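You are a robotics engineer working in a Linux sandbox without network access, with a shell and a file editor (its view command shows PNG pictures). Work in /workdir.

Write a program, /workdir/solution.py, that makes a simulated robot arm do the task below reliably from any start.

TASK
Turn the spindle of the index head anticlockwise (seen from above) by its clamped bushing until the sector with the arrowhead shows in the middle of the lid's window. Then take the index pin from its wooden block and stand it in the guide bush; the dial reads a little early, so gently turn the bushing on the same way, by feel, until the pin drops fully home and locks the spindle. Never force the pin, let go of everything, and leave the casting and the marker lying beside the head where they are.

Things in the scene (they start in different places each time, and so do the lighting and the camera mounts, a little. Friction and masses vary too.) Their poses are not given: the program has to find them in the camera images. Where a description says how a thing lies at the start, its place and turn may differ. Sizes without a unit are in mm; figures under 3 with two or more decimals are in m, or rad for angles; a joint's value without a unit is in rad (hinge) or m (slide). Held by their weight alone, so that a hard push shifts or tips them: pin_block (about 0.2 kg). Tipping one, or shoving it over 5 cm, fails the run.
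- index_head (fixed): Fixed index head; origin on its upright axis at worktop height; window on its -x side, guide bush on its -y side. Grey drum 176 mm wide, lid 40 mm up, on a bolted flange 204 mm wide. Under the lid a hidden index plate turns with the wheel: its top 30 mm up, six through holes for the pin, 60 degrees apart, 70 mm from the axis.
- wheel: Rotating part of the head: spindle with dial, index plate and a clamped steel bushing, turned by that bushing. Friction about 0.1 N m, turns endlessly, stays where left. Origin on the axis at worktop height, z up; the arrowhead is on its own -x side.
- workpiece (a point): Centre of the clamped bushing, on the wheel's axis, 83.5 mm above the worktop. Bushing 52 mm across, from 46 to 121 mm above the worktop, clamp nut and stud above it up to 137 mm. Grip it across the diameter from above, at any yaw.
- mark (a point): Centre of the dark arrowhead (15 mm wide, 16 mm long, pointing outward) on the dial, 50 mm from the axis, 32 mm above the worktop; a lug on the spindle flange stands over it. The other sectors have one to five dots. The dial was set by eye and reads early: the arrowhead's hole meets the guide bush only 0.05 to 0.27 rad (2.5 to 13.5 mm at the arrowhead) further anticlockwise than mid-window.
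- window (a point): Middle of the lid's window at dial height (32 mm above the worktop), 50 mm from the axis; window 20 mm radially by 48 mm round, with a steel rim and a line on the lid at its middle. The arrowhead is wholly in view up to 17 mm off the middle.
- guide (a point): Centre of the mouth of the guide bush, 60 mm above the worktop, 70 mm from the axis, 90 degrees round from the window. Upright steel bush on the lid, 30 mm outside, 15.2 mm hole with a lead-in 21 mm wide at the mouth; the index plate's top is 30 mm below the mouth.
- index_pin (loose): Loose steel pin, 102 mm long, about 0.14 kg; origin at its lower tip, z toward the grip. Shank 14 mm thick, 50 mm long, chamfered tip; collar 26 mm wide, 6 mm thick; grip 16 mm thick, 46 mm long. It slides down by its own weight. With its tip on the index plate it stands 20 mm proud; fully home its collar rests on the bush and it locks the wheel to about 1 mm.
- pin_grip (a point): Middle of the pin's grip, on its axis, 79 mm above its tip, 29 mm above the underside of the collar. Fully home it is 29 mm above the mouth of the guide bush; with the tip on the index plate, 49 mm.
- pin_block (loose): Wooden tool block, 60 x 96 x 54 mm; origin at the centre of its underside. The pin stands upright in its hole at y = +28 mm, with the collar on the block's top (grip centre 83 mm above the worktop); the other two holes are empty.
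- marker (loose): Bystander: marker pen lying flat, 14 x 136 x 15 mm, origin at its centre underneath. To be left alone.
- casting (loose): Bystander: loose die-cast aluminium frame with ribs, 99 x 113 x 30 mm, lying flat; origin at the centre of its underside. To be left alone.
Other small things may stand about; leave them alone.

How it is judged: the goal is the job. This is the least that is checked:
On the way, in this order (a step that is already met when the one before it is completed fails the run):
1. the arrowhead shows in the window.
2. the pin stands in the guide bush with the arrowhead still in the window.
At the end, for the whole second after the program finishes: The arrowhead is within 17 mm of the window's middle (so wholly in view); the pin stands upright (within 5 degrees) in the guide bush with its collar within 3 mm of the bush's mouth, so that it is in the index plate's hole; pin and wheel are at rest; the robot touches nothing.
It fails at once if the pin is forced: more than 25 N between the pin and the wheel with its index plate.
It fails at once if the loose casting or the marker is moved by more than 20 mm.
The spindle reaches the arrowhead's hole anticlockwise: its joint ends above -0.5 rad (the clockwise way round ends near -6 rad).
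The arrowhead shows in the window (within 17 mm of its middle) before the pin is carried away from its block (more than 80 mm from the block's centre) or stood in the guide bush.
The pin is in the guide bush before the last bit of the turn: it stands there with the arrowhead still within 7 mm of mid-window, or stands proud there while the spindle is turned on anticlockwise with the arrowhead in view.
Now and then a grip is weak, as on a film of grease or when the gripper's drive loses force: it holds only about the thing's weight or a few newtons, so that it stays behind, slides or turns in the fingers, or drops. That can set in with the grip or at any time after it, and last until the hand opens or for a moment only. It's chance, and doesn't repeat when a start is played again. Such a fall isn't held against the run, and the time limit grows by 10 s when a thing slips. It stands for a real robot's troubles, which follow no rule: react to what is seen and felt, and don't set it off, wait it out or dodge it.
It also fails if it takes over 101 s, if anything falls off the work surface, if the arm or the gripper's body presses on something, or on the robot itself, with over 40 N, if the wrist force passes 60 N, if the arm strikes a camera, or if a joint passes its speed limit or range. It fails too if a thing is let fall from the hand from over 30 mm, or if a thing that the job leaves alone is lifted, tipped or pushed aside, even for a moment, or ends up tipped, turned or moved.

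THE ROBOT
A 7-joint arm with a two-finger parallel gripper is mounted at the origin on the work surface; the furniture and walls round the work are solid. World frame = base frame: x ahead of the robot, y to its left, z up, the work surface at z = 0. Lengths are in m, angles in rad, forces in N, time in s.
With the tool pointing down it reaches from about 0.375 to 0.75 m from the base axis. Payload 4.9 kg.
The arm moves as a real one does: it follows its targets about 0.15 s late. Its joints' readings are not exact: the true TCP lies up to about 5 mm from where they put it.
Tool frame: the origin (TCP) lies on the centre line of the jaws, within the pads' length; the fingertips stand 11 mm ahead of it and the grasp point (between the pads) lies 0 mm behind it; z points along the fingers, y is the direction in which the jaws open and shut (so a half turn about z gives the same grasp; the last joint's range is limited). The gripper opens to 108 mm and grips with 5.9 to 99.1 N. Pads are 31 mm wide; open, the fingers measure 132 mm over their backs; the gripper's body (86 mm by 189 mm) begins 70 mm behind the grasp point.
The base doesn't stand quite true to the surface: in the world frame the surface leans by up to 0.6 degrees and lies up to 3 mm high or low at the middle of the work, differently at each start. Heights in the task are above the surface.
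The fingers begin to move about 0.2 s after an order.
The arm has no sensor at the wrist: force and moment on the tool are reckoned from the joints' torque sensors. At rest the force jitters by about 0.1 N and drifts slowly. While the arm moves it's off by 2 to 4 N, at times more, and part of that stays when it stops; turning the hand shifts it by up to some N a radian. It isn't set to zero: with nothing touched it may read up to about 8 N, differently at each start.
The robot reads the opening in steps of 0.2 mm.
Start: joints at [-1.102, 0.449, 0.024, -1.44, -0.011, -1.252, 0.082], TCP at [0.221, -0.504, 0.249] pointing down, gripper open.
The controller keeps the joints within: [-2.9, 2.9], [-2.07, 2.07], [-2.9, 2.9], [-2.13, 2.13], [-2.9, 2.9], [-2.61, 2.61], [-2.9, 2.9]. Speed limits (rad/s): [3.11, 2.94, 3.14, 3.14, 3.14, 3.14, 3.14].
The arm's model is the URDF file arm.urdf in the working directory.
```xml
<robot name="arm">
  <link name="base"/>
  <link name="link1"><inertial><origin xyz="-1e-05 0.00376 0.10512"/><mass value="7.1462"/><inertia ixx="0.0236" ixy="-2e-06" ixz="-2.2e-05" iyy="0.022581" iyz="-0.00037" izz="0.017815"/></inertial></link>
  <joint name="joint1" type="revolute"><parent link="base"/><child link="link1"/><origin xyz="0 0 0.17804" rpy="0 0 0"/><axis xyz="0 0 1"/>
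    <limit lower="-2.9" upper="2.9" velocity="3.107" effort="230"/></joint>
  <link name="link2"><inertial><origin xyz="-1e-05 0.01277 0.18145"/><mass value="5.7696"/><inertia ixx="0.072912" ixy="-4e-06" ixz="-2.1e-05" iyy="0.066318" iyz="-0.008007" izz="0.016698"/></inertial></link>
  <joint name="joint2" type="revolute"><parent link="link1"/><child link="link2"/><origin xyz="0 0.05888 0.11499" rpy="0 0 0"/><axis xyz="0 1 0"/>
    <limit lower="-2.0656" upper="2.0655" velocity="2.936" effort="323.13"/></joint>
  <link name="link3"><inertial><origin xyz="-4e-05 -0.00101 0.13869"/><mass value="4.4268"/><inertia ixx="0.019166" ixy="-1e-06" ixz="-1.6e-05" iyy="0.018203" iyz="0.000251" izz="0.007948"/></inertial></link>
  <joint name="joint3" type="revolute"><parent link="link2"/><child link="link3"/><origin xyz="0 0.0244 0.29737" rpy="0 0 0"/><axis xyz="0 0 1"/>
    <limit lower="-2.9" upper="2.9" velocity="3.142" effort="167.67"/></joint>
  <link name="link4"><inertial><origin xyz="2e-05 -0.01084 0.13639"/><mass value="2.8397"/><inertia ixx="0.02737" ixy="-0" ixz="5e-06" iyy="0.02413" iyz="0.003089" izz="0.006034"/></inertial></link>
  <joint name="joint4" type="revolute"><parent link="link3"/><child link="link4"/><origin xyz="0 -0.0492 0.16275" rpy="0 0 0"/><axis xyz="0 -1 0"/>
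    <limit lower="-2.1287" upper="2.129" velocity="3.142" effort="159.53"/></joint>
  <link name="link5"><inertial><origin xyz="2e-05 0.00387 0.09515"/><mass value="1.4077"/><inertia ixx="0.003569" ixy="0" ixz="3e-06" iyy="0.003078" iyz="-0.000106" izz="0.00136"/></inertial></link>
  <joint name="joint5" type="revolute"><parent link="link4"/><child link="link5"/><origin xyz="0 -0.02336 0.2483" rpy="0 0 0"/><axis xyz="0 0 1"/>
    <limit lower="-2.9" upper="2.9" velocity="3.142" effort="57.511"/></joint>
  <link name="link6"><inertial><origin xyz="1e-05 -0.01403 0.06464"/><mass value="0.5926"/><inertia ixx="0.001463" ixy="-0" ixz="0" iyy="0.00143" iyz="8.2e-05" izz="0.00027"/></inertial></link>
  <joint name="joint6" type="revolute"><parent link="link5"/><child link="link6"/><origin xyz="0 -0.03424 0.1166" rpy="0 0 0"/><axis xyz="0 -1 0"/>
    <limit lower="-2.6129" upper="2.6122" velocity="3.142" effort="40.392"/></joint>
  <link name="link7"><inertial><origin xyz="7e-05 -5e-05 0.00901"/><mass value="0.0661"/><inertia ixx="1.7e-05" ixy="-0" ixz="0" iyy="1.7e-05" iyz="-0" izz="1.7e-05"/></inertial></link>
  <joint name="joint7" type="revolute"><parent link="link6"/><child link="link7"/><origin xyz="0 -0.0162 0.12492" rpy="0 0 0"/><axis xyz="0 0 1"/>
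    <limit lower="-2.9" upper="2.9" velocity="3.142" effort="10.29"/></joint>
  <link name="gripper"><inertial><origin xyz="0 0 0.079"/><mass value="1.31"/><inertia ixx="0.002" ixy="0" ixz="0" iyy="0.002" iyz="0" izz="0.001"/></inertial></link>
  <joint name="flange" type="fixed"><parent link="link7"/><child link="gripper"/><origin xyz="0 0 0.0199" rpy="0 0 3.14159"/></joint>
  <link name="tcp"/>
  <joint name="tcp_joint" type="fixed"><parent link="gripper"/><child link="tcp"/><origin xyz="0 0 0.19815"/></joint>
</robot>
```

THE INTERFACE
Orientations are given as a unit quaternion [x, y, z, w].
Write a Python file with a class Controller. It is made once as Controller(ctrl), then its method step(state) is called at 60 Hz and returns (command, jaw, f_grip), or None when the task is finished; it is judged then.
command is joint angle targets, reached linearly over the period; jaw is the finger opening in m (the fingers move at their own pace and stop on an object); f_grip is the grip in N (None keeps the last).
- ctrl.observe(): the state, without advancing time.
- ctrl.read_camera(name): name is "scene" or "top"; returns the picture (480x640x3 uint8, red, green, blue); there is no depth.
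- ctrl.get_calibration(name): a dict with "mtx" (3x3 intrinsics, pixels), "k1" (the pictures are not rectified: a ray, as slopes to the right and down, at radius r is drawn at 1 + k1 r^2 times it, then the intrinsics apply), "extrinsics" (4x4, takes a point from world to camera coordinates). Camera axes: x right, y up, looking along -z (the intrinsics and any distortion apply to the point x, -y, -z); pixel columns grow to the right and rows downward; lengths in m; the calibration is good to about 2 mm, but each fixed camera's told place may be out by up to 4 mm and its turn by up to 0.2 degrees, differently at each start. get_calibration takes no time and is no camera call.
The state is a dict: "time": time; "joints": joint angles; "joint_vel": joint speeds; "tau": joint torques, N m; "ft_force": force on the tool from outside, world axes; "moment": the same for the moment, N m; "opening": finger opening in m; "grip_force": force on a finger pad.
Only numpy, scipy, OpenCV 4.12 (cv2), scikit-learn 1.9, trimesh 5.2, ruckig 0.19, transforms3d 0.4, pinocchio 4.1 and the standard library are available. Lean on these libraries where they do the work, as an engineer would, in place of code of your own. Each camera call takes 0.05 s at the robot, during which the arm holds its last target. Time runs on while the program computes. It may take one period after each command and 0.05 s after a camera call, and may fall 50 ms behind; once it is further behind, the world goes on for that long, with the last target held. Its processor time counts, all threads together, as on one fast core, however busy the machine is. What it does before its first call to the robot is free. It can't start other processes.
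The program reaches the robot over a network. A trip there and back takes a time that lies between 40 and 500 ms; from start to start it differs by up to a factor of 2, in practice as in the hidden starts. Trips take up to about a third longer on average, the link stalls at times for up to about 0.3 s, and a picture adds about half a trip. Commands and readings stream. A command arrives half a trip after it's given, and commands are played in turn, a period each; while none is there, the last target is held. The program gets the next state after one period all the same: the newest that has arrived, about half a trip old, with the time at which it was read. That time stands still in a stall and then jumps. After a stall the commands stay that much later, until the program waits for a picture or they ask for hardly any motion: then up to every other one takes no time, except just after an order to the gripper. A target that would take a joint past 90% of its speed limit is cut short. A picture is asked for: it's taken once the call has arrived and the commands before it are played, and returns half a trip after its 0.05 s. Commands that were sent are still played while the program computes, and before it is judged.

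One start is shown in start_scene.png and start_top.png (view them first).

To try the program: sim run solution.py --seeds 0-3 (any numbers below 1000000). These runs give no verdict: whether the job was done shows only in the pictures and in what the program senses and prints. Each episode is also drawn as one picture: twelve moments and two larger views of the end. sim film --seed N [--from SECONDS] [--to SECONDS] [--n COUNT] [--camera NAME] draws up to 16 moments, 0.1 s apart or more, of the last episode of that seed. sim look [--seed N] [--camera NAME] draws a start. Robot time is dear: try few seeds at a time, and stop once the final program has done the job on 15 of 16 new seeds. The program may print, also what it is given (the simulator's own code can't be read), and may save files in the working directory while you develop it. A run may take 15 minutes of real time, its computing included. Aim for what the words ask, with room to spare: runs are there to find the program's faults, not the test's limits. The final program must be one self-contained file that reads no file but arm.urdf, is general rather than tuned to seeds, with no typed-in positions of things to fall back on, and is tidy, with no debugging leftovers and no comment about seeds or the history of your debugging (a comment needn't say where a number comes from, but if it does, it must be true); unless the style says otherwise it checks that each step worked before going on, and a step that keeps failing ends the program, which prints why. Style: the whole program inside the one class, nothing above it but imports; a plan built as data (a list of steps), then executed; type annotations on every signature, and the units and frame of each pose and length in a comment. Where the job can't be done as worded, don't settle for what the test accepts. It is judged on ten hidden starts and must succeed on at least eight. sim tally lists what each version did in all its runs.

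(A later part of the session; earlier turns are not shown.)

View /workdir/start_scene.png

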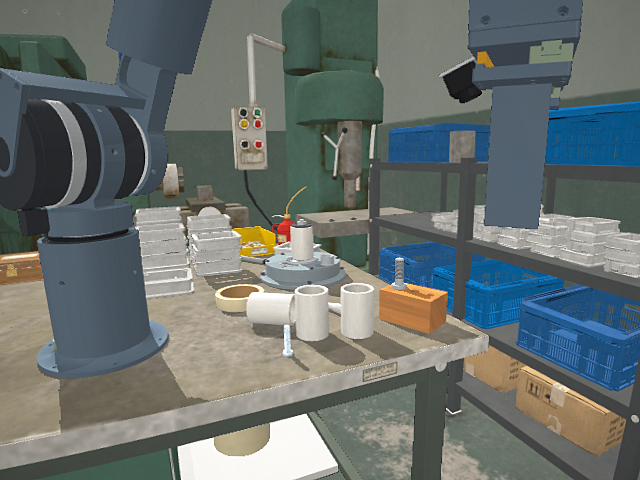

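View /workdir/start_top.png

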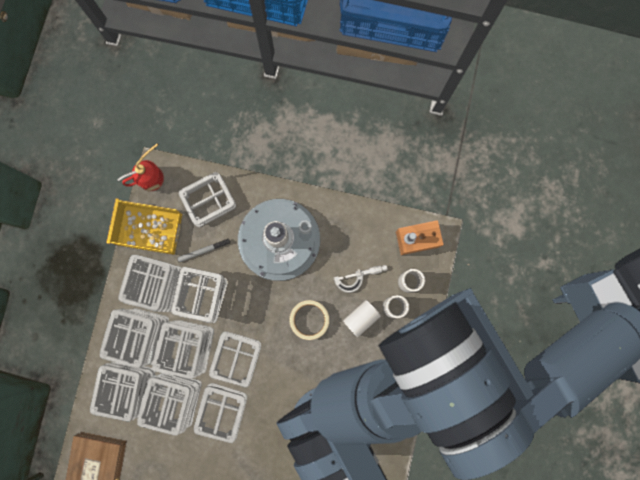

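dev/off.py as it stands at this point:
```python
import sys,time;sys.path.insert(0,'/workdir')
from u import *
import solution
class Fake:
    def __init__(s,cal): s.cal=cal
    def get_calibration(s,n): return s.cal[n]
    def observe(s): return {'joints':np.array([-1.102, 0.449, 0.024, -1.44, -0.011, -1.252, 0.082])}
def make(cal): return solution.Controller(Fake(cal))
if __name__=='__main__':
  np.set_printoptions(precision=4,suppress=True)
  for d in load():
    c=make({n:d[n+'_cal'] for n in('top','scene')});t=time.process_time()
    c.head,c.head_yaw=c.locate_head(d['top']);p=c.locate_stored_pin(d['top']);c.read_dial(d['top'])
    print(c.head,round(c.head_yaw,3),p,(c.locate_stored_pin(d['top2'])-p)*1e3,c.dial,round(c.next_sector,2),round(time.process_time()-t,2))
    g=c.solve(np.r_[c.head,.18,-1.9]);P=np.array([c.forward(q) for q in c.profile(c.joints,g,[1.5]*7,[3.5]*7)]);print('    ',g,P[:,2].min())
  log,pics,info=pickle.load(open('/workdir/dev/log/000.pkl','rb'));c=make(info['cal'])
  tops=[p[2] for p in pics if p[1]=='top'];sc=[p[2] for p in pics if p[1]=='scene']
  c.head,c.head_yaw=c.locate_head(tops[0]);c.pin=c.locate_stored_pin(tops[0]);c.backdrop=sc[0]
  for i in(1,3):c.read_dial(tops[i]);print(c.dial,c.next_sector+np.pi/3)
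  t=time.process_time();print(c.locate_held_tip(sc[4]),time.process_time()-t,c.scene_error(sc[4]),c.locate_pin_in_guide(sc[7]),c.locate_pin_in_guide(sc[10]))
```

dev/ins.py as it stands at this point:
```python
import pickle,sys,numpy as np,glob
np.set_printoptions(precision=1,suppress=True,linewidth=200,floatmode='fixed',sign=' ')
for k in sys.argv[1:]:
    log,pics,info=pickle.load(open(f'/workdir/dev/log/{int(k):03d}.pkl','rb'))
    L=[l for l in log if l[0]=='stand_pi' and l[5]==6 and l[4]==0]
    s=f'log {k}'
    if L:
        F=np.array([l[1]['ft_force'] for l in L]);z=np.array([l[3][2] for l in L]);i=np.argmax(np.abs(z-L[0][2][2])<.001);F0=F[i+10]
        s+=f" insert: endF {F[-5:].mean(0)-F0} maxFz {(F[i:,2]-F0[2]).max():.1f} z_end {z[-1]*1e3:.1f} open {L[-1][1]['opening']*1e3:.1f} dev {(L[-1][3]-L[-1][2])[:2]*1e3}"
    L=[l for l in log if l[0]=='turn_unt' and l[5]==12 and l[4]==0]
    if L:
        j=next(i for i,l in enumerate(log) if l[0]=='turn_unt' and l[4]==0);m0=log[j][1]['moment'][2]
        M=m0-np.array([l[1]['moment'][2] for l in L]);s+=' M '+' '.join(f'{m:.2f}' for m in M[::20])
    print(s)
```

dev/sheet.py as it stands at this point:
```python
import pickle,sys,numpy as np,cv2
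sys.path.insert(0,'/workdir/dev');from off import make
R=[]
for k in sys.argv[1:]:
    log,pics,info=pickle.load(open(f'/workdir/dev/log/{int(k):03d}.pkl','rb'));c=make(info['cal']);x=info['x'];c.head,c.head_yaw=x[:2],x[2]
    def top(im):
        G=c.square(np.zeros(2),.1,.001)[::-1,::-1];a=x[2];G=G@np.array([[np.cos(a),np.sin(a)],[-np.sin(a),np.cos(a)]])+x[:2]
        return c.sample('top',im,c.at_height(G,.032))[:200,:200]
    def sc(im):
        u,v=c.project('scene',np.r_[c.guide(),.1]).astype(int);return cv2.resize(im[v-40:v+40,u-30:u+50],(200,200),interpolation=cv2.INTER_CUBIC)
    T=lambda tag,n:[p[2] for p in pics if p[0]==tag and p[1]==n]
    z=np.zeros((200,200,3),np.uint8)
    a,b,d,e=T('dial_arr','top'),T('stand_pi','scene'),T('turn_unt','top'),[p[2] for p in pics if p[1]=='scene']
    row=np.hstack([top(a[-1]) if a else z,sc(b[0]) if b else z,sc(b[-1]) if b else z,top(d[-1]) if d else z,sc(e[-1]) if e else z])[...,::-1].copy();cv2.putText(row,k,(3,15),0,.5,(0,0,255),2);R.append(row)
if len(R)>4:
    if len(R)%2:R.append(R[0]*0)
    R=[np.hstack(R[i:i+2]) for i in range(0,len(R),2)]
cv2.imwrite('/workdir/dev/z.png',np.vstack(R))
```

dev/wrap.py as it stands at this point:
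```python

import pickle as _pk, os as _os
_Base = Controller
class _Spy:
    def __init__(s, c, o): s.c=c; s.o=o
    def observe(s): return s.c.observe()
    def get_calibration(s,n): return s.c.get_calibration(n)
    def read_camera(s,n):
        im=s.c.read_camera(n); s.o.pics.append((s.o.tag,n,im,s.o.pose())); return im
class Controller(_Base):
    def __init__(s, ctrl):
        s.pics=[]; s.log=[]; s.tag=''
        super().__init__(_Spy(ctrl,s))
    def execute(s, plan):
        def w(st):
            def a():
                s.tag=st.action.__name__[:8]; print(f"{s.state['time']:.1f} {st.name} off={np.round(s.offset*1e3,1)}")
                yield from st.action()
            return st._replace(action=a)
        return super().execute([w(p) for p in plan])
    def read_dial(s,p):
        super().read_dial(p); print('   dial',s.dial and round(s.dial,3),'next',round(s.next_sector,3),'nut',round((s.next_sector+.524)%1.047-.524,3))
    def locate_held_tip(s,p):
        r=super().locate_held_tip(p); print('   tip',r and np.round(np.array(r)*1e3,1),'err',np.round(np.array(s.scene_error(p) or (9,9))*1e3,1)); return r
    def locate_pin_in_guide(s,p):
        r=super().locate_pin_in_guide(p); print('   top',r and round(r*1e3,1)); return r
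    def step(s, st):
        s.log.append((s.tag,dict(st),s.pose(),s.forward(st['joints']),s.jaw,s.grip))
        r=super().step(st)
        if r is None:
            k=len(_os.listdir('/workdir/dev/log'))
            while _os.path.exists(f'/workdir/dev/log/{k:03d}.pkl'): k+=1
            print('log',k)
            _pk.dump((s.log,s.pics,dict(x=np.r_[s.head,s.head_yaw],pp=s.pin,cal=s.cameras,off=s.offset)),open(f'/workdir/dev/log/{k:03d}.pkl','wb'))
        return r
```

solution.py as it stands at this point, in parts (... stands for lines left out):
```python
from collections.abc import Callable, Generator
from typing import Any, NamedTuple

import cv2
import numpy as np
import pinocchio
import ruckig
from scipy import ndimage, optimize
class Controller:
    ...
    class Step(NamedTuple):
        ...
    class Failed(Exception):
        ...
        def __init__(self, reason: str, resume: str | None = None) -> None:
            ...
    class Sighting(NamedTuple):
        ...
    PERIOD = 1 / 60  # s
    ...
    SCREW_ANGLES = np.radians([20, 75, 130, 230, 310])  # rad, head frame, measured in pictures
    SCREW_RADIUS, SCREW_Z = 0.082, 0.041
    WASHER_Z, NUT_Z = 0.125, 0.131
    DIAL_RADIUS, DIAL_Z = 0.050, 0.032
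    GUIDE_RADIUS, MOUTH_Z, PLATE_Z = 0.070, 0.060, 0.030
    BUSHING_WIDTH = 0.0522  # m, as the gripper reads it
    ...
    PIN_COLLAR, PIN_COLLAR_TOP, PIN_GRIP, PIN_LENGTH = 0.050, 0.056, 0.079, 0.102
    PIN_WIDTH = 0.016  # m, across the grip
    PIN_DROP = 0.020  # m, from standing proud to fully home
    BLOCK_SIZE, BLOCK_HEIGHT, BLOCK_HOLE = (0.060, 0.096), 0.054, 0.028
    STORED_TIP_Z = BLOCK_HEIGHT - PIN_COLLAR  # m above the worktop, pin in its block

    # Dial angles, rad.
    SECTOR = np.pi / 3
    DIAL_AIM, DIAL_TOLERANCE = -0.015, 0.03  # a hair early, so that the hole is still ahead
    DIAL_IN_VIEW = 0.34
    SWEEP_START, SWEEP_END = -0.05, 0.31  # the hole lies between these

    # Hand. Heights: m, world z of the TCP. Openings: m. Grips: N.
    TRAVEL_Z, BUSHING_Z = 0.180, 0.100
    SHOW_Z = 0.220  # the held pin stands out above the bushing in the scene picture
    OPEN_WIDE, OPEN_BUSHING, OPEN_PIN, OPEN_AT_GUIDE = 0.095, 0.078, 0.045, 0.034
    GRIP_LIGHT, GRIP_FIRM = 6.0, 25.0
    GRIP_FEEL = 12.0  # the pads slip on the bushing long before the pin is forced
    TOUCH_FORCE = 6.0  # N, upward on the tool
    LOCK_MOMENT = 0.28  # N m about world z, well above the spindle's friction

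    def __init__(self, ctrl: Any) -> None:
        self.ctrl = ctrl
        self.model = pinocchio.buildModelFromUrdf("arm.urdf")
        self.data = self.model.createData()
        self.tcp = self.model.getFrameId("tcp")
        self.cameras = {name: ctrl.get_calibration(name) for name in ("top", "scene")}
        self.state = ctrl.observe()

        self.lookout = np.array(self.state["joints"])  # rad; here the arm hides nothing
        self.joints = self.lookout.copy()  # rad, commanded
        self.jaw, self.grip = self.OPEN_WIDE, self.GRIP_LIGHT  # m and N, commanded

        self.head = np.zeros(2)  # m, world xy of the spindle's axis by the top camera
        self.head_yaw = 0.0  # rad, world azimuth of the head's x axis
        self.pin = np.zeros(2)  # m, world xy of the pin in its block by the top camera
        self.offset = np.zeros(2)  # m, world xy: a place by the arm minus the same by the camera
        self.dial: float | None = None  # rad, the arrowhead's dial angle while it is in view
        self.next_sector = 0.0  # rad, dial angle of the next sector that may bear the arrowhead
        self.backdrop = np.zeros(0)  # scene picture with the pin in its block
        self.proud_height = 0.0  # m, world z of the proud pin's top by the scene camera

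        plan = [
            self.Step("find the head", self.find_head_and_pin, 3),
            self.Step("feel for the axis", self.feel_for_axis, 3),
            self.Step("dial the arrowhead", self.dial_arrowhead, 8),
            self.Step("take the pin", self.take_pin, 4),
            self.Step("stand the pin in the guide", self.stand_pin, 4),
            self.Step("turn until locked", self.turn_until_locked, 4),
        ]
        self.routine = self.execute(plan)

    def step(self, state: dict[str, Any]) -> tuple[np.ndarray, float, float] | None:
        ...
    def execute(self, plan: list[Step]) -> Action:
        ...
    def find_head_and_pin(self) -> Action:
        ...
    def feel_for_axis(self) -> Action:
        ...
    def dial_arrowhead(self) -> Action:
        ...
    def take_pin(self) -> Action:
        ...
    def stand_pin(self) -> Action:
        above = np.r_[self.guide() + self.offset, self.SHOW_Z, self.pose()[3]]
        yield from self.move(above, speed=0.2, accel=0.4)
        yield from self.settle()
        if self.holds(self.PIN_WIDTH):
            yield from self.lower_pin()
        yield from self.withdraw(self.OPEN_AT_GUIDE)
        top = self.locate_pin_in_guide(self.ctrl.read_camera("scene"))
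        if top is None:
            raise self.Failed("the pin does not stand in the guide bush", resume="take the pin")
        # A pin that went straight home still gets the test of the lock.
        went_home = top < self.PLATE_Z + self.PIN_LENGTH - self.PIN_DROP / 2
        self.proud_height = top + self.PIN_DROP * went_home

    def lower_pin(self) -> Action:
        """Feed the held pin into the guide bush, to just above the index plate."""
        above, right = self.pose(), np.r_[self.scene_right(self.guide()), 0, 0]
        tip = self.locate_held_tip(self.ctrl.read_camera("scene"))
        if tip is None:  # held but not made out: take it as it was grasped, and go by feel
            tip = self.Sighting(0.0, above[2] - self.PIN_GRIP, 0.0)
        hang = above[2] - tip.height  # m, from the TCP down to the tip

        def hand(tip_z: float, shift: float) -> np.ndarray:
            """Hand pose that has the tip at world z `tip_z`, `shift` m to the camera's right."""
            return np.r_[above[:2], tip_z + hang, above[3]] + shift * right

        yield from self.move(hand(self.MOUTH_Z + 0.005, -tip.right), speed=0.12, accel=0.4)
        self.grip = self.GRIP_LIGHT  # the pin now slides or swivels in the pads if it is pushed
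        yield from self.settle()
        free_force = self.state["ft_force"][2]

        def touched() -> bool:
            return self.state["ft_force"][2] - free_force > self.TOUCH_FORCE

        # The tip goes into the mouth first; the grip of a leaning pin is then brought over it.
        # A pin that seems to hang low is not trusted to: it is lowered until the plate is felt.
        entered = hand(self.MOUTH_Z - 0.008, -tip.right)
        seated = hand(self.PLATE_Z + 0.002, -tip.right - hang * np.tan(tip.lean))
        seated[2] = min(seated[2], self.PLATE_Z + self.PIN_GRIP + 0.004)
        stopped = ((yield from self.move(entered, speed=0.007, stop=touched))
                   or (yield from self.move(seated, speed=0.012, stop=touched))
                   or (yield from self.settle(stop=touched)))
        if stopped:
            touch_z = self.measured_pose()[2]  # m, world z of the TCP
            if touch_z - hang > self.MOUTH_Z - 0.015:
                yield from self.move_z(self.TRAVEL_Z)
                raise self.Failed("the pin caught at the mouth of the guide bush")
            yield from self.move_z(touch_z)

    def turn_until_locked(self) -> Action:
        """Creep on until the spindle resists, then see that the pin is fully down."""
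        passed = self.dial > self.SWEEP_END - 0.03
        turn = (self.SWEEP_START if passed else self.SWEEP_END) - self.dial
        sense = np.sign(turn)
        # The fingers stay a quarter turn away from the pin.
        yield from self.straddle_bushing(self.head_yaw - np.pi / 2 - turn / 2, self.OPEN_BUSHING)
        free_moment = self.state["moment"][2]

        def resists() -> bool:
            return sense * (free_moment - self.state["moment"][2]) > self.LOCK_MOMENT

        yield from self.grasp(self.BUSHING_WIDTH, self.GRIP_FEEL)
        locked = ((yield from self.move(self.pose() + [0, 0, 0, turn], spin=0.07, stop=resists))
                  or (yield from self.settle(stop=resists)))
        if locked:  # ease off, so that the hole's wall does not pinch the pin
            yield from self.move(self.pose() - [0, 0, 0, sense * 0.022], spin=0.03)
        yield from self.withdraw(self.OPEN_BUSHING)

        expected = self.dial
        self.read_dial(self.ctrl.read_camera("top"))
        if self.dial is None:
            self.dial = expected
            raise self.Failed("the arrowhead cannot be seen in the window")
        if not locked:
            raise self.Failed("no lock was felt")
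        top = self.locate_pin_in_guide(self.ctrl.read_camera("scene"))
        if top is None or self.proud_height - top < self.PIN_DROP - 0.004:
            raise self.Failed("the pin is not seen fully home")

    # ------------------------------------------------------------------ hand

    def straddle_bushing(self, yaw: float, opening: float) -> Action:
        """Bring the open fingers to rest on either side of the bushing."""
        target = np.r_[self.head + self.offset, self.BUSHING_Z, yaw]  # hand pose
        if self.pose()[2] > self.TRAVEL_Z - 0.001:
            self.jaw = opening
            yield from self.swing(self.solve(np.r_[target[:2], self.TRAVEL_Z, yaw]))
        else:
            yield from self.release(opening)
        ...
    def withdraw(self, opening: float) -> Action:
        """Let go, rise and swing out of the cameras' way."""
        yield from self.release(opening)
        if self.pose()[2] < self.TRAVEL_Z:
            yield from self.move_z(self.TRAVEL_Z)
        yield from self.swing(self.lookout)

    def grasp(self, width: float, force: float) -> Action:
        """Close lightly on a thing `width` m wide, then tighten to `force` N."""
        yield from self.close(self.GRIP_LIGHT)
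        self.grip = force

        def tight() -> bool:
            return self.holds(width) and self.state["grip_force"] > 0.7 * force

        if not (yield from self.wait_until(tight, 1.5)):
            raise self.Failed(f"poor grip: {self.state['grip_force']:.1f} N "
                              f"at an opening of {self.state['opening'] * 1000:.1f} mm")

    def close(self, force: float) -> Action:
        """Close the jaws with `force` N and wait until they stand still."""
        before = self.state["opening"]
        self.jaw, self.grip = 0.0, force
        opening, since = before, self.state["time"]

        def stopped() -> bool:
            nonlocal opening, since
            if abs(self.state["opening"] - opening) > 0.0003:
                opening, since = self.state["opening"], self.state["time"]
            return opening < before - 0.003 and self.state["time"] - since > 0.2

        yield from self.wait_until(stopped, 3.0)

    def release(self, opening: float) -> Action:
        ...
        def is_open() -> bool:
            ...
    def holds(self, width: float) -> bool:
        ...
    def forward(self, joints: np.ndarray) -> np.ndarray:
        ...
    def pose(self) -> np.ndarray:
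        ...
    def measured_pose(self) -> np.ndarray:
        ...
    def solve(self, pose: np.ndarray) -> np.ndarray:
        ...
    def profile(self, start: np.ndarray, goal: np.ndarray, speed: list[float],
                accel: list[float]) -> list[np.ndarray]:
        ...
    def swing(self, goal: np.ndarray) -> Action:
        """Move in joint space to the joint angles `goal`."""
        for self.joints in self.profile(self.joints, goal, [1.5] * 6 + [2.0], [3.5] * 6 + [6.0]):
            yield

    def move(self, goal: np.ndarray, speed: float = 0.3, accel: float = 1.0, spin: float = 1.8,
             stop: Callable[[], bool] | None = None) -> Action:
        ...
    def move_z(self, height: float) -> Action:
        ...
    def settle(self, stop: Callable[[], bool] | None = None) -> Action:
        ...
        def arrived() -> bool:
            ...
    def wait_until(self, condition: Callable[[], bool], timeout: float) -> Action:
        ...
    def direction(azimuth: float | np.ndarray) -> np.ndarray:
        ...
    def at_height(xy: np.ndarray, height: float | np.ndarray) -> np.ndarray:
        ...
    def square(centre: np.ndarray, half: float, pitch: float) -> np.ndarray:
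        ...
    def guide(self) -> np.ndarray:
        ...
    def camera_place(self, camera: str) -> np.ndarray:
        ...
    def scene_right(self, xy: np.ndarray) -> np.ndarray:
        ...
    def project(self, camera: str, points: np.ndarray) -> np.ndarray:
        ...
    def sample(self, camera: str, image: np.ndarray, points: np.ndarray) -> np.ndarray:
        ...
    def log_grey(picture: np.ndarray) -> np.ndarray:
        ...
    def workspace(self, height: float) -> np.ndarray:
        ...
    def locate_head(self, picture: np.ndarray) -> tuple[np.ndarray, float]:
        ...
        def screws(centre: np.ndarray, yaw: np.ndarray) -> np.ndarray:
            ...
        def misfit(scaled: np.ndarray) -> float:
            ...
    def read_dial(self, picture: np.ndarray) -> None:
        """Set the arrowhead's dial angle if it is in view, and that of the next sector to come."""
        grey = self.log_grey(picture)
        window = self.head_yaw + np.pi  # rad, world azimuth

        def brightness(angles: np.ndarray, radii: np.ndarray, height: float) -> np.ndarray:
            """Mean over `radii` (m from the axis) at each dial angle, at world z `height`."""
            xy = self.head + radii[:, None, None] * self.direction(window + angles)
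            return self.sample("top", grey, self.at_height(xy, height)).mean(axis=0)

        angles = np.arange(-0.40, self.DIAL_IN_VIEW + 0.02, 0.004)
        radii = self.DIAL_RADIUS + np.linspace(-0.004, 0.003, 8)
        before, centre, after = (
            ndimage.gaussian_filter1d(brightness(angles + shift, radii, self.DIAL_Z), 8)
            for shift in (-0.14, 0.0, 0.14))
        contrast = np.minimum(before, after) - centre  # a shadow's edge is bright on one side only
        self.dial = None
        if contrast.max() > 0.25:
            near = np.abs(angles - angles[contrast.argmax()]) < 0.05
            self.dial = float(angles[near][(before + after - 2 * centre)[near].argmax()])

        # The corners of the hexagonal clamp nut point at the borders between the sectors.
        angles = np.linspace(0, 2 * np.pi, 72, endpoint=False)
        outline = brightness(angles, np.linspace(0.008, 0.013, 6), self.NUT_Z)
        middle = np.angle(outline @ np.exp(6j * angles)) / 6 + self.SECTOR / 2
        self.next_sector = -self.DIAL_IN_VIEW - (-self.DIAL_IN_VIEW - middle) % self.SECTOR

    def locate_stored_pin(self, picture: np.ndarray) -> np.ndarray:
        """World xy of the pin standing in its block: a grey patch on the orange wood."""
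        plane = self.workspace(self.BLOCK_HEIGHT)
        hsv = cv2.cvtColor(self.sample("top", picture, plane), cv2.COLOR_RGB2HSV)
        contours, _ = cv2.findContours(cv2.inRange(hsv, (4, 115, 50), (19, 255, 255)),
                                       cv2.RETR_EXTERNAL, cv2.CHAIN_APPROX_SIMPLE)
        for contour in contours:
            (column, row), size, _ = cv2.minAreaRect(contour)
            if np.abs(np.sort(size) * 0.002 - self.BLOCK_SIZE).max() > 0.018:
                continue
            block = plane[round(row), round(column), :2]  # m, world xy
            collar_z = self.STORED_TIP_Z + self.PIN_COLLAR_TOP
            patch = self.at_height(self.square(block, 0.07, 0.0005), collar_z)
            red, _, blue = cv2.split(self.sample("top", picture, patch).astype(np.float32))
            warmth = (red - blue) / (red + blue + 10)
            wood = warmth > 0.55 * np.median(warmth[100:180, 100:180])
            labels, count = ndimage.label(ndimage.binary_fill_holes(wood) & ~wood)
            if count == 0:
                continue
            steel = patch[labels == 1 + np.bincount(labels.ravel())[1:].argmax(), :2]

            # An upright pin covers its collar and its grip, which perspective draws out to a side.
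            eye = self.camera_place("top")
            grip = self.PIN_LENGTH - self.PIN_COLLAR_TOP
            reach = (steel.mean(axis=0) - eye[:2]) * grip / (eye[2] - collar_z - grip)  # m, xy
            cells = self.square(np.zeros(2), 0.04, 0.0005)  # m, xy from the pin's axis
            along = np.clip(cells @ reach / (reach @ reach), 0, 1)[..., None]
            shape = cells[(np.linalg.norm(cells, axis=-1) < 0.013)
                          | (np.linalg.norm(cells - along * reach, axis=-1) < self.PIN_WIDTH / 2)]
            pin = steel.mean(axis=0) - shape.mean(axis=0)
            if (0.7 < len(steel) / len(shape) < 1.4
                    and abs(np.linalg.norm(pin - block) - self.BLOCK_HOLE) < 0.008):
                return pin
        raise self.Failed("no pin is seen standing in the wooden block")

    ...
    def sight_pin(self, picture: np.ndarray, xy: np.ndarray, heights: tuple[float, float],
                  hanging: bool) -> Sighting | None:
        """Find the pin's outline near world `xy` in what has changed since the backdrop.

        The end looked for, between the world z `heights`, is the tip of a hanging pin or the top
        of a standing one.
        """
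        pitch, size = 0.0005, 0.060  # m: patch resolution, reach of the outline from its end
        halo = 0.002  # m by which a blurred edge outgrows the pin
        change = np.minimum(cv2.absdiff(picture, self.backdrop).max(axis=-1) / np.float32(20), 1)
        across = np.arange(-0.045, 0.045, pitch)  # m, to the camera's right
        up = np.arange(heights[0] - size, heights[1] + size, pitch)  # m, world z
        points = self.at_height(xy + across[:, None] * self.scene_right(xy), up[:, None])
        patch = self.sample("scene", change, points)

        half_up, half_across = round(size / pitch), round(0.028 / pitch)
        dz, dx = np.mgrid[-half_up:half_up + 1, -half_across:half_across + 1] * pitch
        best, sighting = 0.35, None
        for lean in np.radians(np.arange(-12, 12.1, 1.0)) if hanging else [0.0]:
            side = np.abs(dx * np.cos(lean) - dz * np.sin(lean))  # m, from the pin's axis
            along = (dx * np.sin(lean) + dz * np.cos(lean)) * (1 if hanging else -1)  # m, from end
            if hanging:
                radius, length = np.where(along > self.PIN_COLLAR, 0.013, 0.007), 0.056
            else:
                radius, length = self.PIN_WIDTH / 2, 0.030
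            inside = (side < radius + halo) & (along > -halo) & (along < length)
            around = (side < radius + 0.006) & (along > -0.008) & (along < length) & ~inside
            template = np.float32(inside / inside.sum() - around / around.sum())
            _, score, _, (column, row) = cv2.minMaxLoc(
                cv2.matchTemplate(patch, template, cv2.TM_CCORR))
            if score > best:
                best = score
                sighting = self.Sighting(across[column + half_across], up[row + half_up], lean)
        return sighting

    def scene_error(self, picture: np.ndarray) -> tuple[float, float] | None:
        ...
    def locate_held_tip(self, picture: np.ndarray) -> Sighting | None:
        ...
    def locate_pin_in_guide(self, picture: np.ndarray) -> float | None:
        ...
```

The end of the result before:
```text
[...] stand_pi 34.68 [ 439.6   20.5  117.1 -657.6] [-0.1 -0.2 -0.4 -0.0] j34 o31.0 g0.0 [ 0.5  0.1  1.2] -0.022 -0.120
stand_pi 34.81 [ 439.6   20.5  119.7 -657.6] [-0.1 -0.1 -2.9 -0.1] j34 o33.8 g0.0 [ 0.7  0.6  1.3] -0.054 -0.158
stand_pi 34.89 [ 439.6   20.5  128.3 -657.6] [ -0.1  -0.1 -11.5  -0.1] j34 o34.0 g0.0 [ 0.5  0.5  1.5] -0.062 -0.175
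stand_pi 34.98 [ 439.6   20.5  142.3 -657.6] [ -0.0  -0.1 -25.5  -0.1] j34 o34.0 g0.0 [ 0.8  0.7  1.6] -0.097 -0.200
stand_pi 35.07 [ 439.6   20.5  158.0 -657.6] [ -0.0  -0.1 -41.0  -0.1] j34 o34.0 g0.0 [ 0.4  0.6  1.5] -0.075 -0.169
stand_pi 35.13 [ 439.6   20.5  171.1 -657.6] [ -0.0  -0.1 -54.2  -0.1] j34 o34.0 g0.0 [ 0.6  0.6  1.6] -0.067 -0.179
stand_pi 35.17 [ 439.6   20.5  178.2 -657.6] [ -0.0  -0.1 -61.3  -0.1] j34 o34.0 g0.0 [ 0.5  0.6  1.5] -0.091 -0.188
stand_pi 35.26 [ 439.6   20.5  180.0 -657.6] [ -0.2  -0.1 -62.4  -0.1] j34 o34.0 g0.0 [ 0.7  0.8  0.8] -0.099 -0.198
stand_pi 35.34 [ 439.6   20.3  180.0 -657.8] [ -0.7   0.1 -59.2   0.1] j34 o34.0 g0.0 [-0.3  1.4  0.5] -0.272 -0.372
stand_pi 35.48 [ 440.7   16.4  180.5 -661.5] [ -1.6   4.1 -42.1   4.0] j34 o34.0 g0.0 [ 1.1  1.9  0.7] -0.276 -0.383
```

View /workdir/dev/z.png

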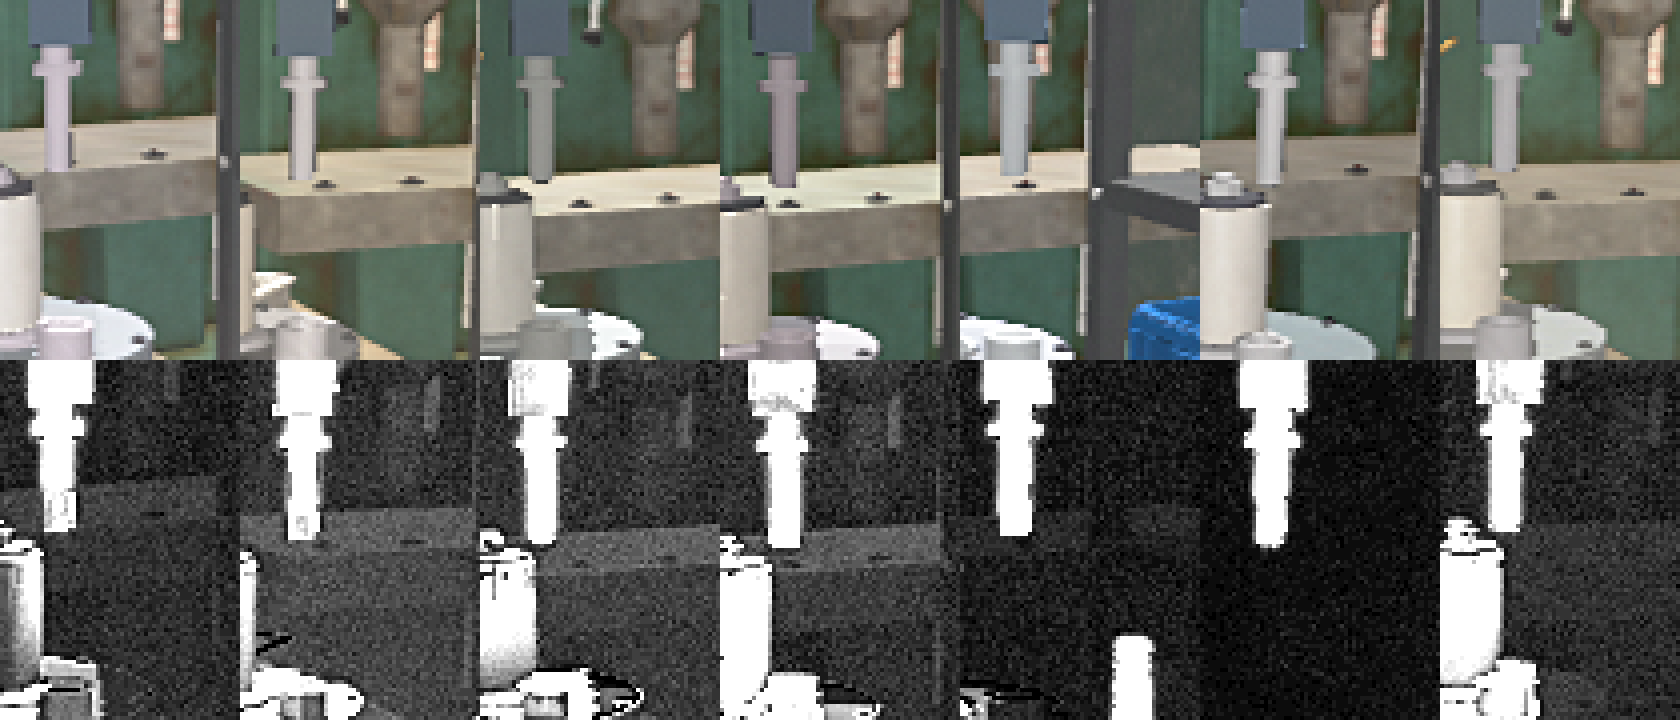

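```bash
cd /workdir; python - <<'E'
s=open('solution.py').read()
def R(a,b):
    global s
    assert s.count(a)==1,a
    s=s.replace(a,b)
R("from collections.abc","from collections import deque\nfrom collections.abc")
R("DIAL_AIM, DIAL_TOLERANCE = -0.015, 0.03 ","DIAL_AIM, DIAL_TOLERANCE = -0.015, 0.035 ")
R("GRIP_FEEL = 12.0  # the pads slip on the bushing long before","GRIP_FEEL = 15.0  # the pads slip on the bushing well before")
R("LOCK_MOMENT = 0.28  # N m about world z, well above the spindle's friction","LOCK_MOMENT = 0.40  # N m about world z, the sudden rise when the pin stops the spindle")
R("""        self.proud_height = 0.0  # m, world z of the proud pin's top by the scene camera
""","""        self.home_top = 0.0  # m, world z at which the scene camera should see the home pin's top
""")
R("""        # A pin that went straight home still gets the test of the lock.
        went_home = top < self.PLATE_Z + self.PIN_LENGTH - self.PIN_DROP / 2
        self.proud_height = top + self.PIN_DROP * went_home
""","""        # A pin on the plate is the best gauge of the plate's height; it may be in the hole already.
        proud = self.PLATE_Z + self.PIN_LENGTH  # m, world z
        self.home_top = (top if abs(top - proud) < 0.004 else proud) - self.PIN_DROP
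""")
a=s.index("        yield from self.move(hand(self.MOUTH_Z + 0.005");b=s.index("    def turn_until_locked")
s=s[:a]+'''        def lost() -> bool:
            return not self.holds(self.PIN_WIDTH)

        yield from self.move(hand(self.MOUTH_Z + 0.008, -tip.right), 0.12, 0.4, stop=lost)
        self.grip = self.GRIP_LIGHT  # the pin now slides or swivels in the pads if it is pushed
        yield from self.settle()
        free_force = self.state["ft_force"][2]

        def upset() -> bool:
            return lost() or self.state["ft_force"][2] - free_force > self.TOUCH_FORCE

        # The tip goes into the mouth first; the grip of a leaning pin is then brought over it.
        # A pin that seems to hang low is not trusted to: it is lowered until the plate is felt.
        entered = hand(self.MOUTH_Z - 0.008, -tip.right)
        seated = hand(self.PLATE_Z + 0.002, -tip.right - hang * np.tan(tip.lean))
        seated[2] = min(seated[2], self.PLATE_Z + self.PIN_GRIP + 0.004)
        if ((yield from self.move(entered, speed=0.008, stop=upset))
                or (yield from self.move(seated, speed=0.012, stop=upset))
                or (yield from self.settle(stop=upset))):
            touch_z = self.measured_pose()[2]  # m, world z of the TCP
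            yield from self.move_z(touch_z)
            if not lost() and touch_z - hang > self.MOUTH_Z - 0.015:
                yield from self.move_z(self.TRAVEL_Z)
                raise self.Failed("the pin caught at the mouth of the guide bush")

'''+s[b:]
a=s.index("        free_moment = self.state");b=s.index("    # ------------------------------------------------------------------ hand")
s=s[:a]+'''        yield from self.grasp(self.BUSHING_WIDTH, self.GRIP_FEEL)
        recent: deque[float] = deque(maxlen=60)  # N m; the reading drifts while the arm moves

        def resists() -> bool:
            recent.append(-sense * self.state["moment"][2])
            return recent[-1] - np.median(recent) > self.LOCK_MOMENT

        felt = ((yield from self.move(self.pose() + [0, 0, 0, turn], spin=0.07, stop=resists))
                or (yield from self.settle(stop=resists)))
        # Ease off, so that the hole's wall does not pinch the pin.
        yield from self.move(self.pose() - [0, 0, 0, sense * 0.024], spin=0.03)
        yield from self.withdraw(self.OPEN_BUSHING)

        last_seen = self.dial
        self.read_dial(self.ctrl.read_camera("top"))
        if self.dial is None:
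            self.dial = last_seen
            raise self.Failed("the arrowhead cannot be seen in the window")
        top = self.locate_pin_in_guide(self.ctrl.read_camera("scene"))
        if top is None or top > self.home_top + 0.003:
            raise self.Failed("the pin is not fully home" if felt else "no lock was felt or seen")

'''+s[b:]
a=s.index("    def grasp(");b=s.index("    def close(")
s=s[:a]+'''    def grasp(self, width: float, force: float) -> Action:
        """Close lightly on a thing `width` m wide, then tighten to `force` N; regrip if weak."""
        def tight() -> bool:
            return self.holds(width) and self.state["grip_force"] > 0.7 * force

        for _ in range(3):
            yield from self.close(self.GRIP_LIGHT)
            self.grip = force
            if (yield from self.wait_until(tight, 1.3)):
                return
            print(f"Poor grip: {self.state['grip_force']:.1f} N "
                  f"at an opening of {self.state['opening'] * 1000:.1f} mm")
            yield from self.release(width + 0.022)
        raise self.Failed("the fingers get no firm grip")

'''+s[b:]
R("""        hsv = cv2.cvtColor(self.sample("top", picture, plane), cv2.COLOR_RGB2HSV)
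        contours, _ = cv2.findContours(cv2.inRange(hsv, (4, 115, 50), (19, 255, 255)),
                                       cv2.RETR_EXTERNAL, cv2.CHAIN_APPROX_SIMPLE)
""","""        red, green, _ = cv2.split(self.sample("top", picture, plane).astype(np.float32))
        orange = np.uint8((red - green) / (red + green + 10) > 0.11)
        contours, _ = cv2.findContours(orange, cv2.RETR_EXTERNAL, cv2.CHAIN_APPROX_SIMPLE)
""")
R("""        change = np.minimum(cv2.absdiff(picture, self.backdrop).max(axis=-1) / np.float32(20), 1)
""","""        exposure = np.median((picture[::8, ::8] + 1.0) / (self.backdrop[::8, ::8] + 1.0))
        change = cv2.absdiff(picture, cv2.convertScaleAbs(self.backdrop, alpha=exposure))
        change = np.minimum(change.max(axis=-1) / np.float32(20), 1)
""")
open('solution.py','w').write(s)
E
mkdir -p dev/looks; for s in $(seq 100 159); do p=$(sim look --seed $s --camera top | awk '{print $2}'); mv $p dev/looks/$s.png; done
cat > dev/lk.py <<'E'
from off import *
cal=load()[0];cal={n:cal[n+'_cal'] for n in('top','scene')}
for f in sorted(glob.glob('/workdir/dev/looks/*.png')):
    im=cv2.imread(f)[...,::-1].copy();c=make(cal)
    try:
        c.head,c.head_yaw=c.locate_head(im);c.read_dial(im);p=c.locate_stored_pin(im)
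        q=im.astype(np.float32);o=(q[...,0]-q[...,1])/(q[...,0]+q[...,1]+10)
        at=lambda xy,z:c.sample('top',o,c.at_height(c.square(xy,.02,.002),z))
        print(f[-7:],c.head.round(3),round(c.head_yaw,2),p.round(3),c.dial,round(c.next_sector,2),'wood',np.percentile(at(p,.054),80).round(2),'table',np.median(at(c.head+[-.15,.05],0)).round(2))
    except c.Failed as e: print(f,'FAIL',e)
E
python dev/lk.py
```

```text
100.png [0.489 0.124] -0.33 [ 0.449 -0.037] None -0.6 wood 0.18 table 0.04
101.png [0.464 0.072] 0.04 [ 0.417 -0.182] None -1.17 wood 0.18 table 0.03
102.png [0.48  0.087] -0.11 [ 0.477 -0.122] None -0.88 wood 0.17 table 0.02
103.png [0.443 0.108] 0.26 [ 0.458 -0.188] None -0.58 wood 0.18 table 0.02
104.png [0.473 0.1  ] -0.25 [ 0.465 -0.234] None -1.12 wood 0.19 table 0.02
105.png [0.478 0.089] 0.04 [ 0.469 -0.216] None -1.1 wood 0.17 table 0.02
106.png [0.463 0.054] -0.04 [ 0.462 -0.123] None -0.59 wood 0.17 table 0.02
107.png [0.456 0.067] 0.19 [ 0.46  -0.232] None -0.98 wood 0.2 table 0.03
108.png [0.478 0.074] -0.12 [ 0.437 -0.228] None -1.21 wood 0.16 table 0.02
109.png [0.46  0.096] -0.13 [ 0.436 -0.213] None -0.96 wood 0.19 table 0.02
110.png [0.46  0.081] -0.02 [ 0.452 -0.147] None -1.22 wood 0.18 table 0.03
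111.png [0.44  0.029] 0.14 [ 0.477 -0.225] None -0.72 wood 0.19 table 0.04
112.png [0.472 0.088] -0.32 [ 0.467 -0.108] None -1.39 wood 0.19 table 0.03
113.png [0.46  0.047] 0.05 [ 0.444 -0.162] None -1.03 wood 0.18 table 0.02
114.png [0.47  0.039] 0.14 [ 0.43  -0.205] None -0.84 wood 0.2 table 0.03
115.png [0.458 0.079] 0.22 [ 0.466 -0.128] None -0.4 wood 0.18 table 0.02
116.png [0.441 0.135] 0.29 [ 0.464 -0.054] None -0.92 wood 0.16 table 0.03
117.png [0.47  0.088] -0.12 [ 0.465 -0.12 ] None -0.91 wood 0.17 table 0.02
118.png [0.467 0.11 ] -0.21 [ 0.456 -0.135] None -0.9 wood 0.19 table 0.03
119.png [0.483 0.099] -0.22 [ 0.443 -0.197] None -0.73 wood 0.19 table 0.02
120.png [0.48  0.055] 0.12 [ 0.48  -0.136] None -0.86 wood 0.16 table 0.02
121.png [0.459 0.077] 0.06 [ 0.49  -0.108] None -0.82 wood 0.17 table 0.02
122.png [0.489 0.116] -0.18 [ 0.498 -0.113] None -0.64 wood 0.18 table 0.02
123.png [0.486 0.089] -0.24 [ 0.452 -0.185] None -1.34 wood 0.19 table 0.03
124.png [0.447 0.087] 0.19 [ 0.459 -0.106] None -0.91 wood 0.18 table 0.03
125.png [0.491 0.037] -0.24 [ 0.476 -0.211] None -1.36 wood 0.2 table 0.04
126.png [0.455 0.137] 0.36 [ 0.503 -0.105] None -1.36 wood 0.18 table 0.03
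127.png [0.459 0.041] 0.29 [ 0.493 -0.145] None -1.06 wood 0.17 table 0.02
128.png [0.481 0.084] -0.04 [ 0.481 -0.111] None -1.33 wood 0.16 table 0.02
129.png [0.444 0.057] 0.25 [ 0.464 -0.095] None -0.63 wood 0.2 table 0.03
130.png [0.485 0.083] -0.04 [ 0.485 -0.164] None -0.71 wood 0.17 table 0.02
131.png [0.5   0.084] -0.26 [ 0.506 -0.129] None -0.36 wood 0.2 table 0.03
132.png [0.468 0.116] 0.24 [ 0.473 -0.177] None -0.53 wood 0.2 table 0.03
133.png [0.465 0.078] 0.08 [ 0.454 -0.154] None -0.89 wood 0.21 table 0.03
134.png [0.459 0.063] 0.2 [ 0.452 -0.167] None -1.21 wood 0.19 table 0.04
135.png [0.478 0.054] 0.33 [ 0.493 -0.095] None -1.28 wood 0.2 table 0.04
136.png [0.455 0.044] -0.12 [ 0.451 -0.132] None -0.64 wood 0.18 table 0.02
137.png [0.482 0.053] 0.11 [ 0.457 -0.165] None -0.98 wood 0.19 table 0.03
138.png [0.451 0.109] 0.3 [ 0.451 -0.167] None -0.68 wood 0.18 table 0.03
139.png [0.452 0.088] -0.32 [ 0.451 -0.1  ] None -0.54 wood 0.17 table 0.02
140.png [0.47  0.134] -0.2 [ 0.445 -0.17 ] None -0.94 wood 0.18 table 0.02
141.png [0.448 0.145] -0.23 [ 0.415 -0.17 ] None -0.88 wood 0.18 table 0.03
142.png [0.434 0.118] 0.31 [ 0.437 -0.118] None -0.68 wood 0.18 table 0.04
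143.png [0.477 0.11 ] 0.12 [ 0.466 -0.212] None -0.82 wood 0.17 table 0.02
144.png [0.461 0.088] -0.27 [ 0.451 -0.075] None -1.2 wood 0.19 table 0.03
145.png [0.483 0.068] -0.23 [ 0.459 -0.147] None -0.57 wood 0.2 table 0.03
146.png [0.469 0.135] -0.08 [ 0.515 -0.063] None -0.63 wood 0.17 table 0.02
147.png [0.46  0.123] 0.06 [ 0.468 -0.214] None -0.64 wood 0.21 table 0.04
148.png [0.475 0.066] 0.12 [ 0.45 -0.19] None -1.12 wood 0.2 table 0.03
149.png [0.447 0.09 ] 0.14 [ 0.461 -0.081] None -0.97 wood 0.19 table 0.02
150.png [0.48  0.098] -0.11 [ 0.449 -0.1  ] None -0.8 wood 0.17 table 0.02
151.png [0.478 0.054] 0.13 [ 0.449 -0.216] None -0.95 wood 0.16 table 0.02
152.png [0.466 0.113] 0.01 [ 0.462 -0.109] None -0.99 wood 0.18 table 0.03
153.png [0.469 0.095] 0.24 [ 0.46  -0.119] None -1.09 wood 0.17 table 0.02
154.png [0.47  0.104] -0.22 [ 0.46 -0.06] None -0.62 wood 0.19 table 0.03
155.png [0.46  0.121] 0.07 [ 0.482 -0.041] None -1.21 wood 0.2 table 0.03
156.png [0.438 0.025] -0.3 [ 0.46  -0.216] None -1.17 wood 0.19 table 0.04
157.png [0.488 0.123] -0.22 [ 0.432 -0.168] None -1.18 wood 0.16 table 0.01
158.png [0.465 0.115] 0.04 [ 0.461 -0.105] None -0.79 wood 0.16 table 0.02
159.png [0.466 0.073] -0.12 [ 0.458 -0.105] None -0.47 wood 0.21 table 0.04
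```

```bash
cd /workdir; cat > dev/fa.py <<'E'

_B2=Controller
class Controller(_B2):
    n=0
    def move_z(s,h):
        if abs(h-0.083)<1e-6: h+=0.020     # pin hangs 20 mm low
        yield from super().move_z(h)
    def dial_arrowhead(s):
        s.DIAL_AIM=0.30                     # hole overshot
        yield from super().dial_arrowhead()
        s.dial=0.26
E
cat > dev/fb.py <<'E'

_B2=Controller
class Controller(_B2):
    n=0;m=0
    def grasp(s,w,f):
        yield from super().grasp(w,f)
        if w<0.02 and s.n==0:               # pin stays behind
            s.n=1; yield from s.release(0.03)
    def locate_held_tip(s,p):
        r=super().locate_held_tip(p)
        if s.m==0: s.m=1; r=r._replace(right=r.right-0.009)   # miss the mouth
        return r
E
cat solution.py dev/wrap.py dev/fa.py > dev/dbga.py; cat solution.py dev/wrap.py dev/fb.py > dev/dbgb.py; sim run dev/dbga.py --seeds 3-3; sim run dev/dbgb.py --seeds 6-6; python dev/ins.py 12 13; python dev/sheet.py 12 13
```

View /workdir/dev/z.png

```text
seed 3: ran (66.33 s, 0.13 s of it while the program computed)
  peaks (forces smoothed over 0.04 s; joint_speed as a share of its limit): {'wrist_N': 11.71, 'joint_speed': 0.62}
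  printed:
    0.0 find the head off=[0. 0.]
       dial None next -1.349 nut -0.302
    0.0 feel for the axis off=[0. 0.]
    9.2 dial the arrowhead off=[1.4 0.3]
       dial 0.288 next -0.753 nut 0.294
    18.1 take the pin off=[1.4 0.3]
    26.9 stand the pin in the guide off=[1.4 0.3]
       tip [  0.5 118.5   0. ] err [-3.5 -1. ]
       top 131.5
    39.1 turn until locked off=[1.4 0.3]
       dial 0.356 next -0.739 nut 0.308
       top 131.0
    'turn until locked' needs another try: no lock was felt or seen
    49.8 turn until locked off=[1.4 0.3]
       dial 0.168 next -0.889 nut 0.158
       top 111.5
    Done: the arrowhead is in the window and the pin is home.
    log 12
seed 3 drawn, picture: /workdir/pics/film_25_3.png
1 run
seed 6: ran (64.5 s, 0.11 s of it while the program computed)
  peaks (forces smoothed over 0.04 s; joint_speed as a share of its limit): {'wrist_N': 12.4, 'joint_speed': 0.63}
  printed:
    0.0 find the head off=[0. 0.]
       dial None next -0.508 nut -0.508
    0.0 feel for the axis off=[0. 0.]
    8.6 dial the arrowhead off=[ 0.9 -2. ]
       dial -0.02 next -1.101 nut -0.054
    15.3 take the pin off=[ 0.9 -2. ]
    'take the pin' needs another try: the pin slipped out of the fingers
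    23.6 take the pin off=[ 0.9 -2. ]
    32.4 stand the pin in the guide off=[ 0.9 -2. ]
       tip [ -0.5 140.5 -17.5] err [-2.  6.]
    'stand the pin in the guide' needs another try: the pin caught at the mouth of the guide bush
    39.2 stand the pin in the guide off=[ 0.9 -2. ]
       tip [ -3.5 143.   34.9] err [-2.  6.]
       top 131.5
    50.0 turn until locked off=[ 0.9 -2. ]
       dial 0.148 next -0.888 nut 0.159
       top 112.5
    Done: the arrowhead is in the window and the pin is home.
    log 13
seed 6 drawn, picture: /workdir/pics/film_26_6.png
1 run
log 12 insert: endF [-0.7 -0.0 12.6] maxFz 14.1 z_end 127.6 open 15.7 dev [ 1.2 -0.1]
log 13 insert: endF [-0.3 -1.8 -1.0] maxFz 14.2 z_end 109.1 open 15.7 dev [ 0.0 -0.0]
```

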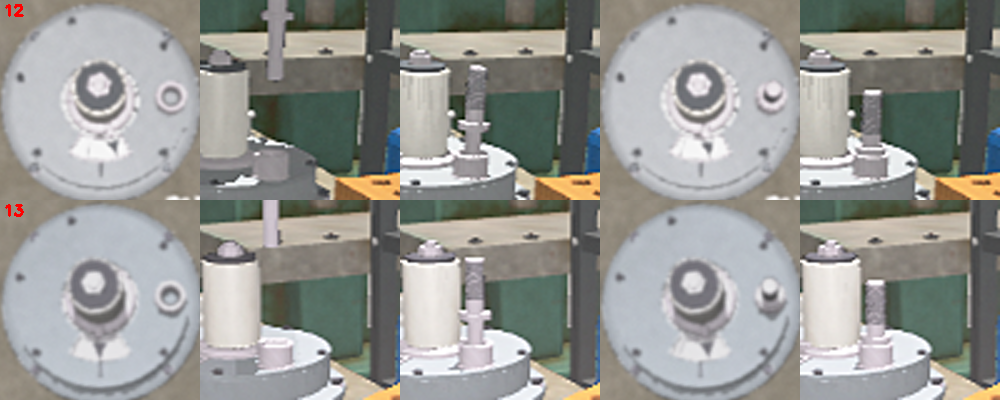

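```bash
cd /workdir; python - <<'E'
s=open('solution.py').read()
def R(a,b):
    global s
    assert s.count(a)==1,a
    s=s.replace(a,b)
R("""        last_seen = self.dial
        self.read_dial(self.ctrl.read_camera("top"))
        if self.dial is None:
            self.dial = last_seen
            raise self.Failed("the arrowhead cannot be seen in the window")
""","""        self.read_dial(self.ctrl.read_camera("top"))
        if self.dial is None:  # too near the window's edge to be made out: go by the clamp nut
            self.dial = self.next_sector + self.SECTOR
""")
R("""        if top is None or top > self.home_top + 0.003:
            raise self.Failed("the pin is not fully home" if felt else "no lock was felt or seen")
""","""        if top is None or top > self.home_top + 0.003:
            raise self.Failed("the pin is not fully home" if felt else "no lock was felt or seen")
        if abs(self.dial) > self.DIAL_IN_VIEW:
            raise self.Failed("the arrowhead is not wholly in view")
""")
R("np.arange(-0.40, self.DIAL_IN_VIEW + 0.02, 0.004)","np.arange(-0.40, 0.40, 0.004)")
R("""        for self.joints in self.profile(self.joints, goal, [1.5] * 6 + [2.0], [3.5] * 6 + [6.0]):
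            yield
""","""        for joints in self.profile(self.joints, goal, [1.5] * 6 + [2.0], [3.5] * 6 + [6.0]):
            self.joints = joints
            yield
""")
open('solution.py','w').write(s)
open('dev/solx.py','w').write(s.replace("        self.dial = None\n        if contrast","        self.cm=contrast.max();self.dial = None\n        if contrast").replace("        return sighting\n","        self.sc=best;return sighting\n"))
E
cat > dev/mg.py <<'E'
from off import *
import solx
neg=[];pos=[]
cal=load()[0];cal={n:cal[n+'_cal'] for n in('top','scene')}
for f in sorted(glob.glob('/workdir/dev/looks/*.png')):
    im=cv2.imread(f)[...,::-1].copy();c=solx.Controller(Fake(cal));c.head,c.head_yaw=c.locate_head(im);c.read_dial(im);neg.append(c.cm)
print('no arrow',np.sort(neg)[-6:])
for k in range(1,14):
    log,pics,info=pickle.load(open(f'/workdir/dev/log/{k:03d}.pkl','rb'));c=solx.Controller(Fake(info['cal']));x=info['x'];c.head,c.head_yaw=x[:2],x[2];c.pin=info['pp'];s=''
    for p in pics:
        if p[1]=='top' and p[0]!='take_pin': c.read_dial(p[2]);s+=f" {c.cm:.2f}@{c.dial if c.dial is None else round(c.dial,2)}"
    s+=' | '
    for p in pics:
        if p[1]=='scene':
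            if p[0]=='take_pin': c.backdrop=p[2];continue
            c.scene_error(p[2]);a=c.sc
            if p[3][0]>.3: c.sight_pin(p[2],c.guide(),(.06,.16),True)
            else: c.sight_pin(p[2],c.guide(),(.097,.157),False)
            s+=f' {a:.2f}/{c.sc:.2f}'
    print(k,s)
E
python dev/mg.py
```

```text
no arrow [0.08722448 0.09269714 0.10598946 0.12544298 0.13962221 0.14361   ]
1  0.06@None 0.48@-0.0 0.49@0.2 |  0.78/0.62 0.78/0.74 0.78/0.74
2  0.04@None 0.55@-0.02 0.55@0.19 |  0.76/0.73 0.77/0.67 0.77/0.79
3  0.05@None 0.55@-0.03 0.54@0.12 |  0.79/0.74 0.80/0.75 0.80/0.75
4  0.06@None 0.52@-0.06 0.49@-0.01 0.49@0.19 |  0.79/0.73 0.79/0.72 0.79/0.74
5  0.06@None 0.47@-0.02 0.47@0.15 |  0.80/0.76 0.79/0.76 0.80/0.77
6  0.02@None 0.48@0.01 0.44@0.2 |  0.78/0.75 0.78/0.73 0.78/0.80
7  0.06@None 0.58@-0.02 0.55@0.09 |  0.78/0.71 0.78/0.73 0.79/0.69
8  0.02@None 0.04@None 0.51@0.04 0.53@-0.02 0.49@0.2 |  0.78/0.72 0.79/0.72 0.79/0.70
9  0.08@None 0.57@-0.04 0.50@0.08 |  0.79/0.79 0.80/0.76 0.80/0.81
10  0.10@None 0.58@-0.03 0.59@0.08 |  0.79/0.78 0.79/0.74 0.80/0.75
11  0.02@None 0.46@-0.0 0.46@0.09 0.46@0.25 |  0.80/0.75 0.81/0.79 0.81/0.77 0.81/0.72
12  0.04@None 0.49@0.29 0.47@0.32 0.54@0.17 |  0.77/0.73 0.77/0.70 0.77/0.67 0.77/0.82
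13  0.06@None 0.47@-0.02 0.47@0.15 |  0.80/0.74 0.79/0.78 0.79/0.72 0.80/0.77
```

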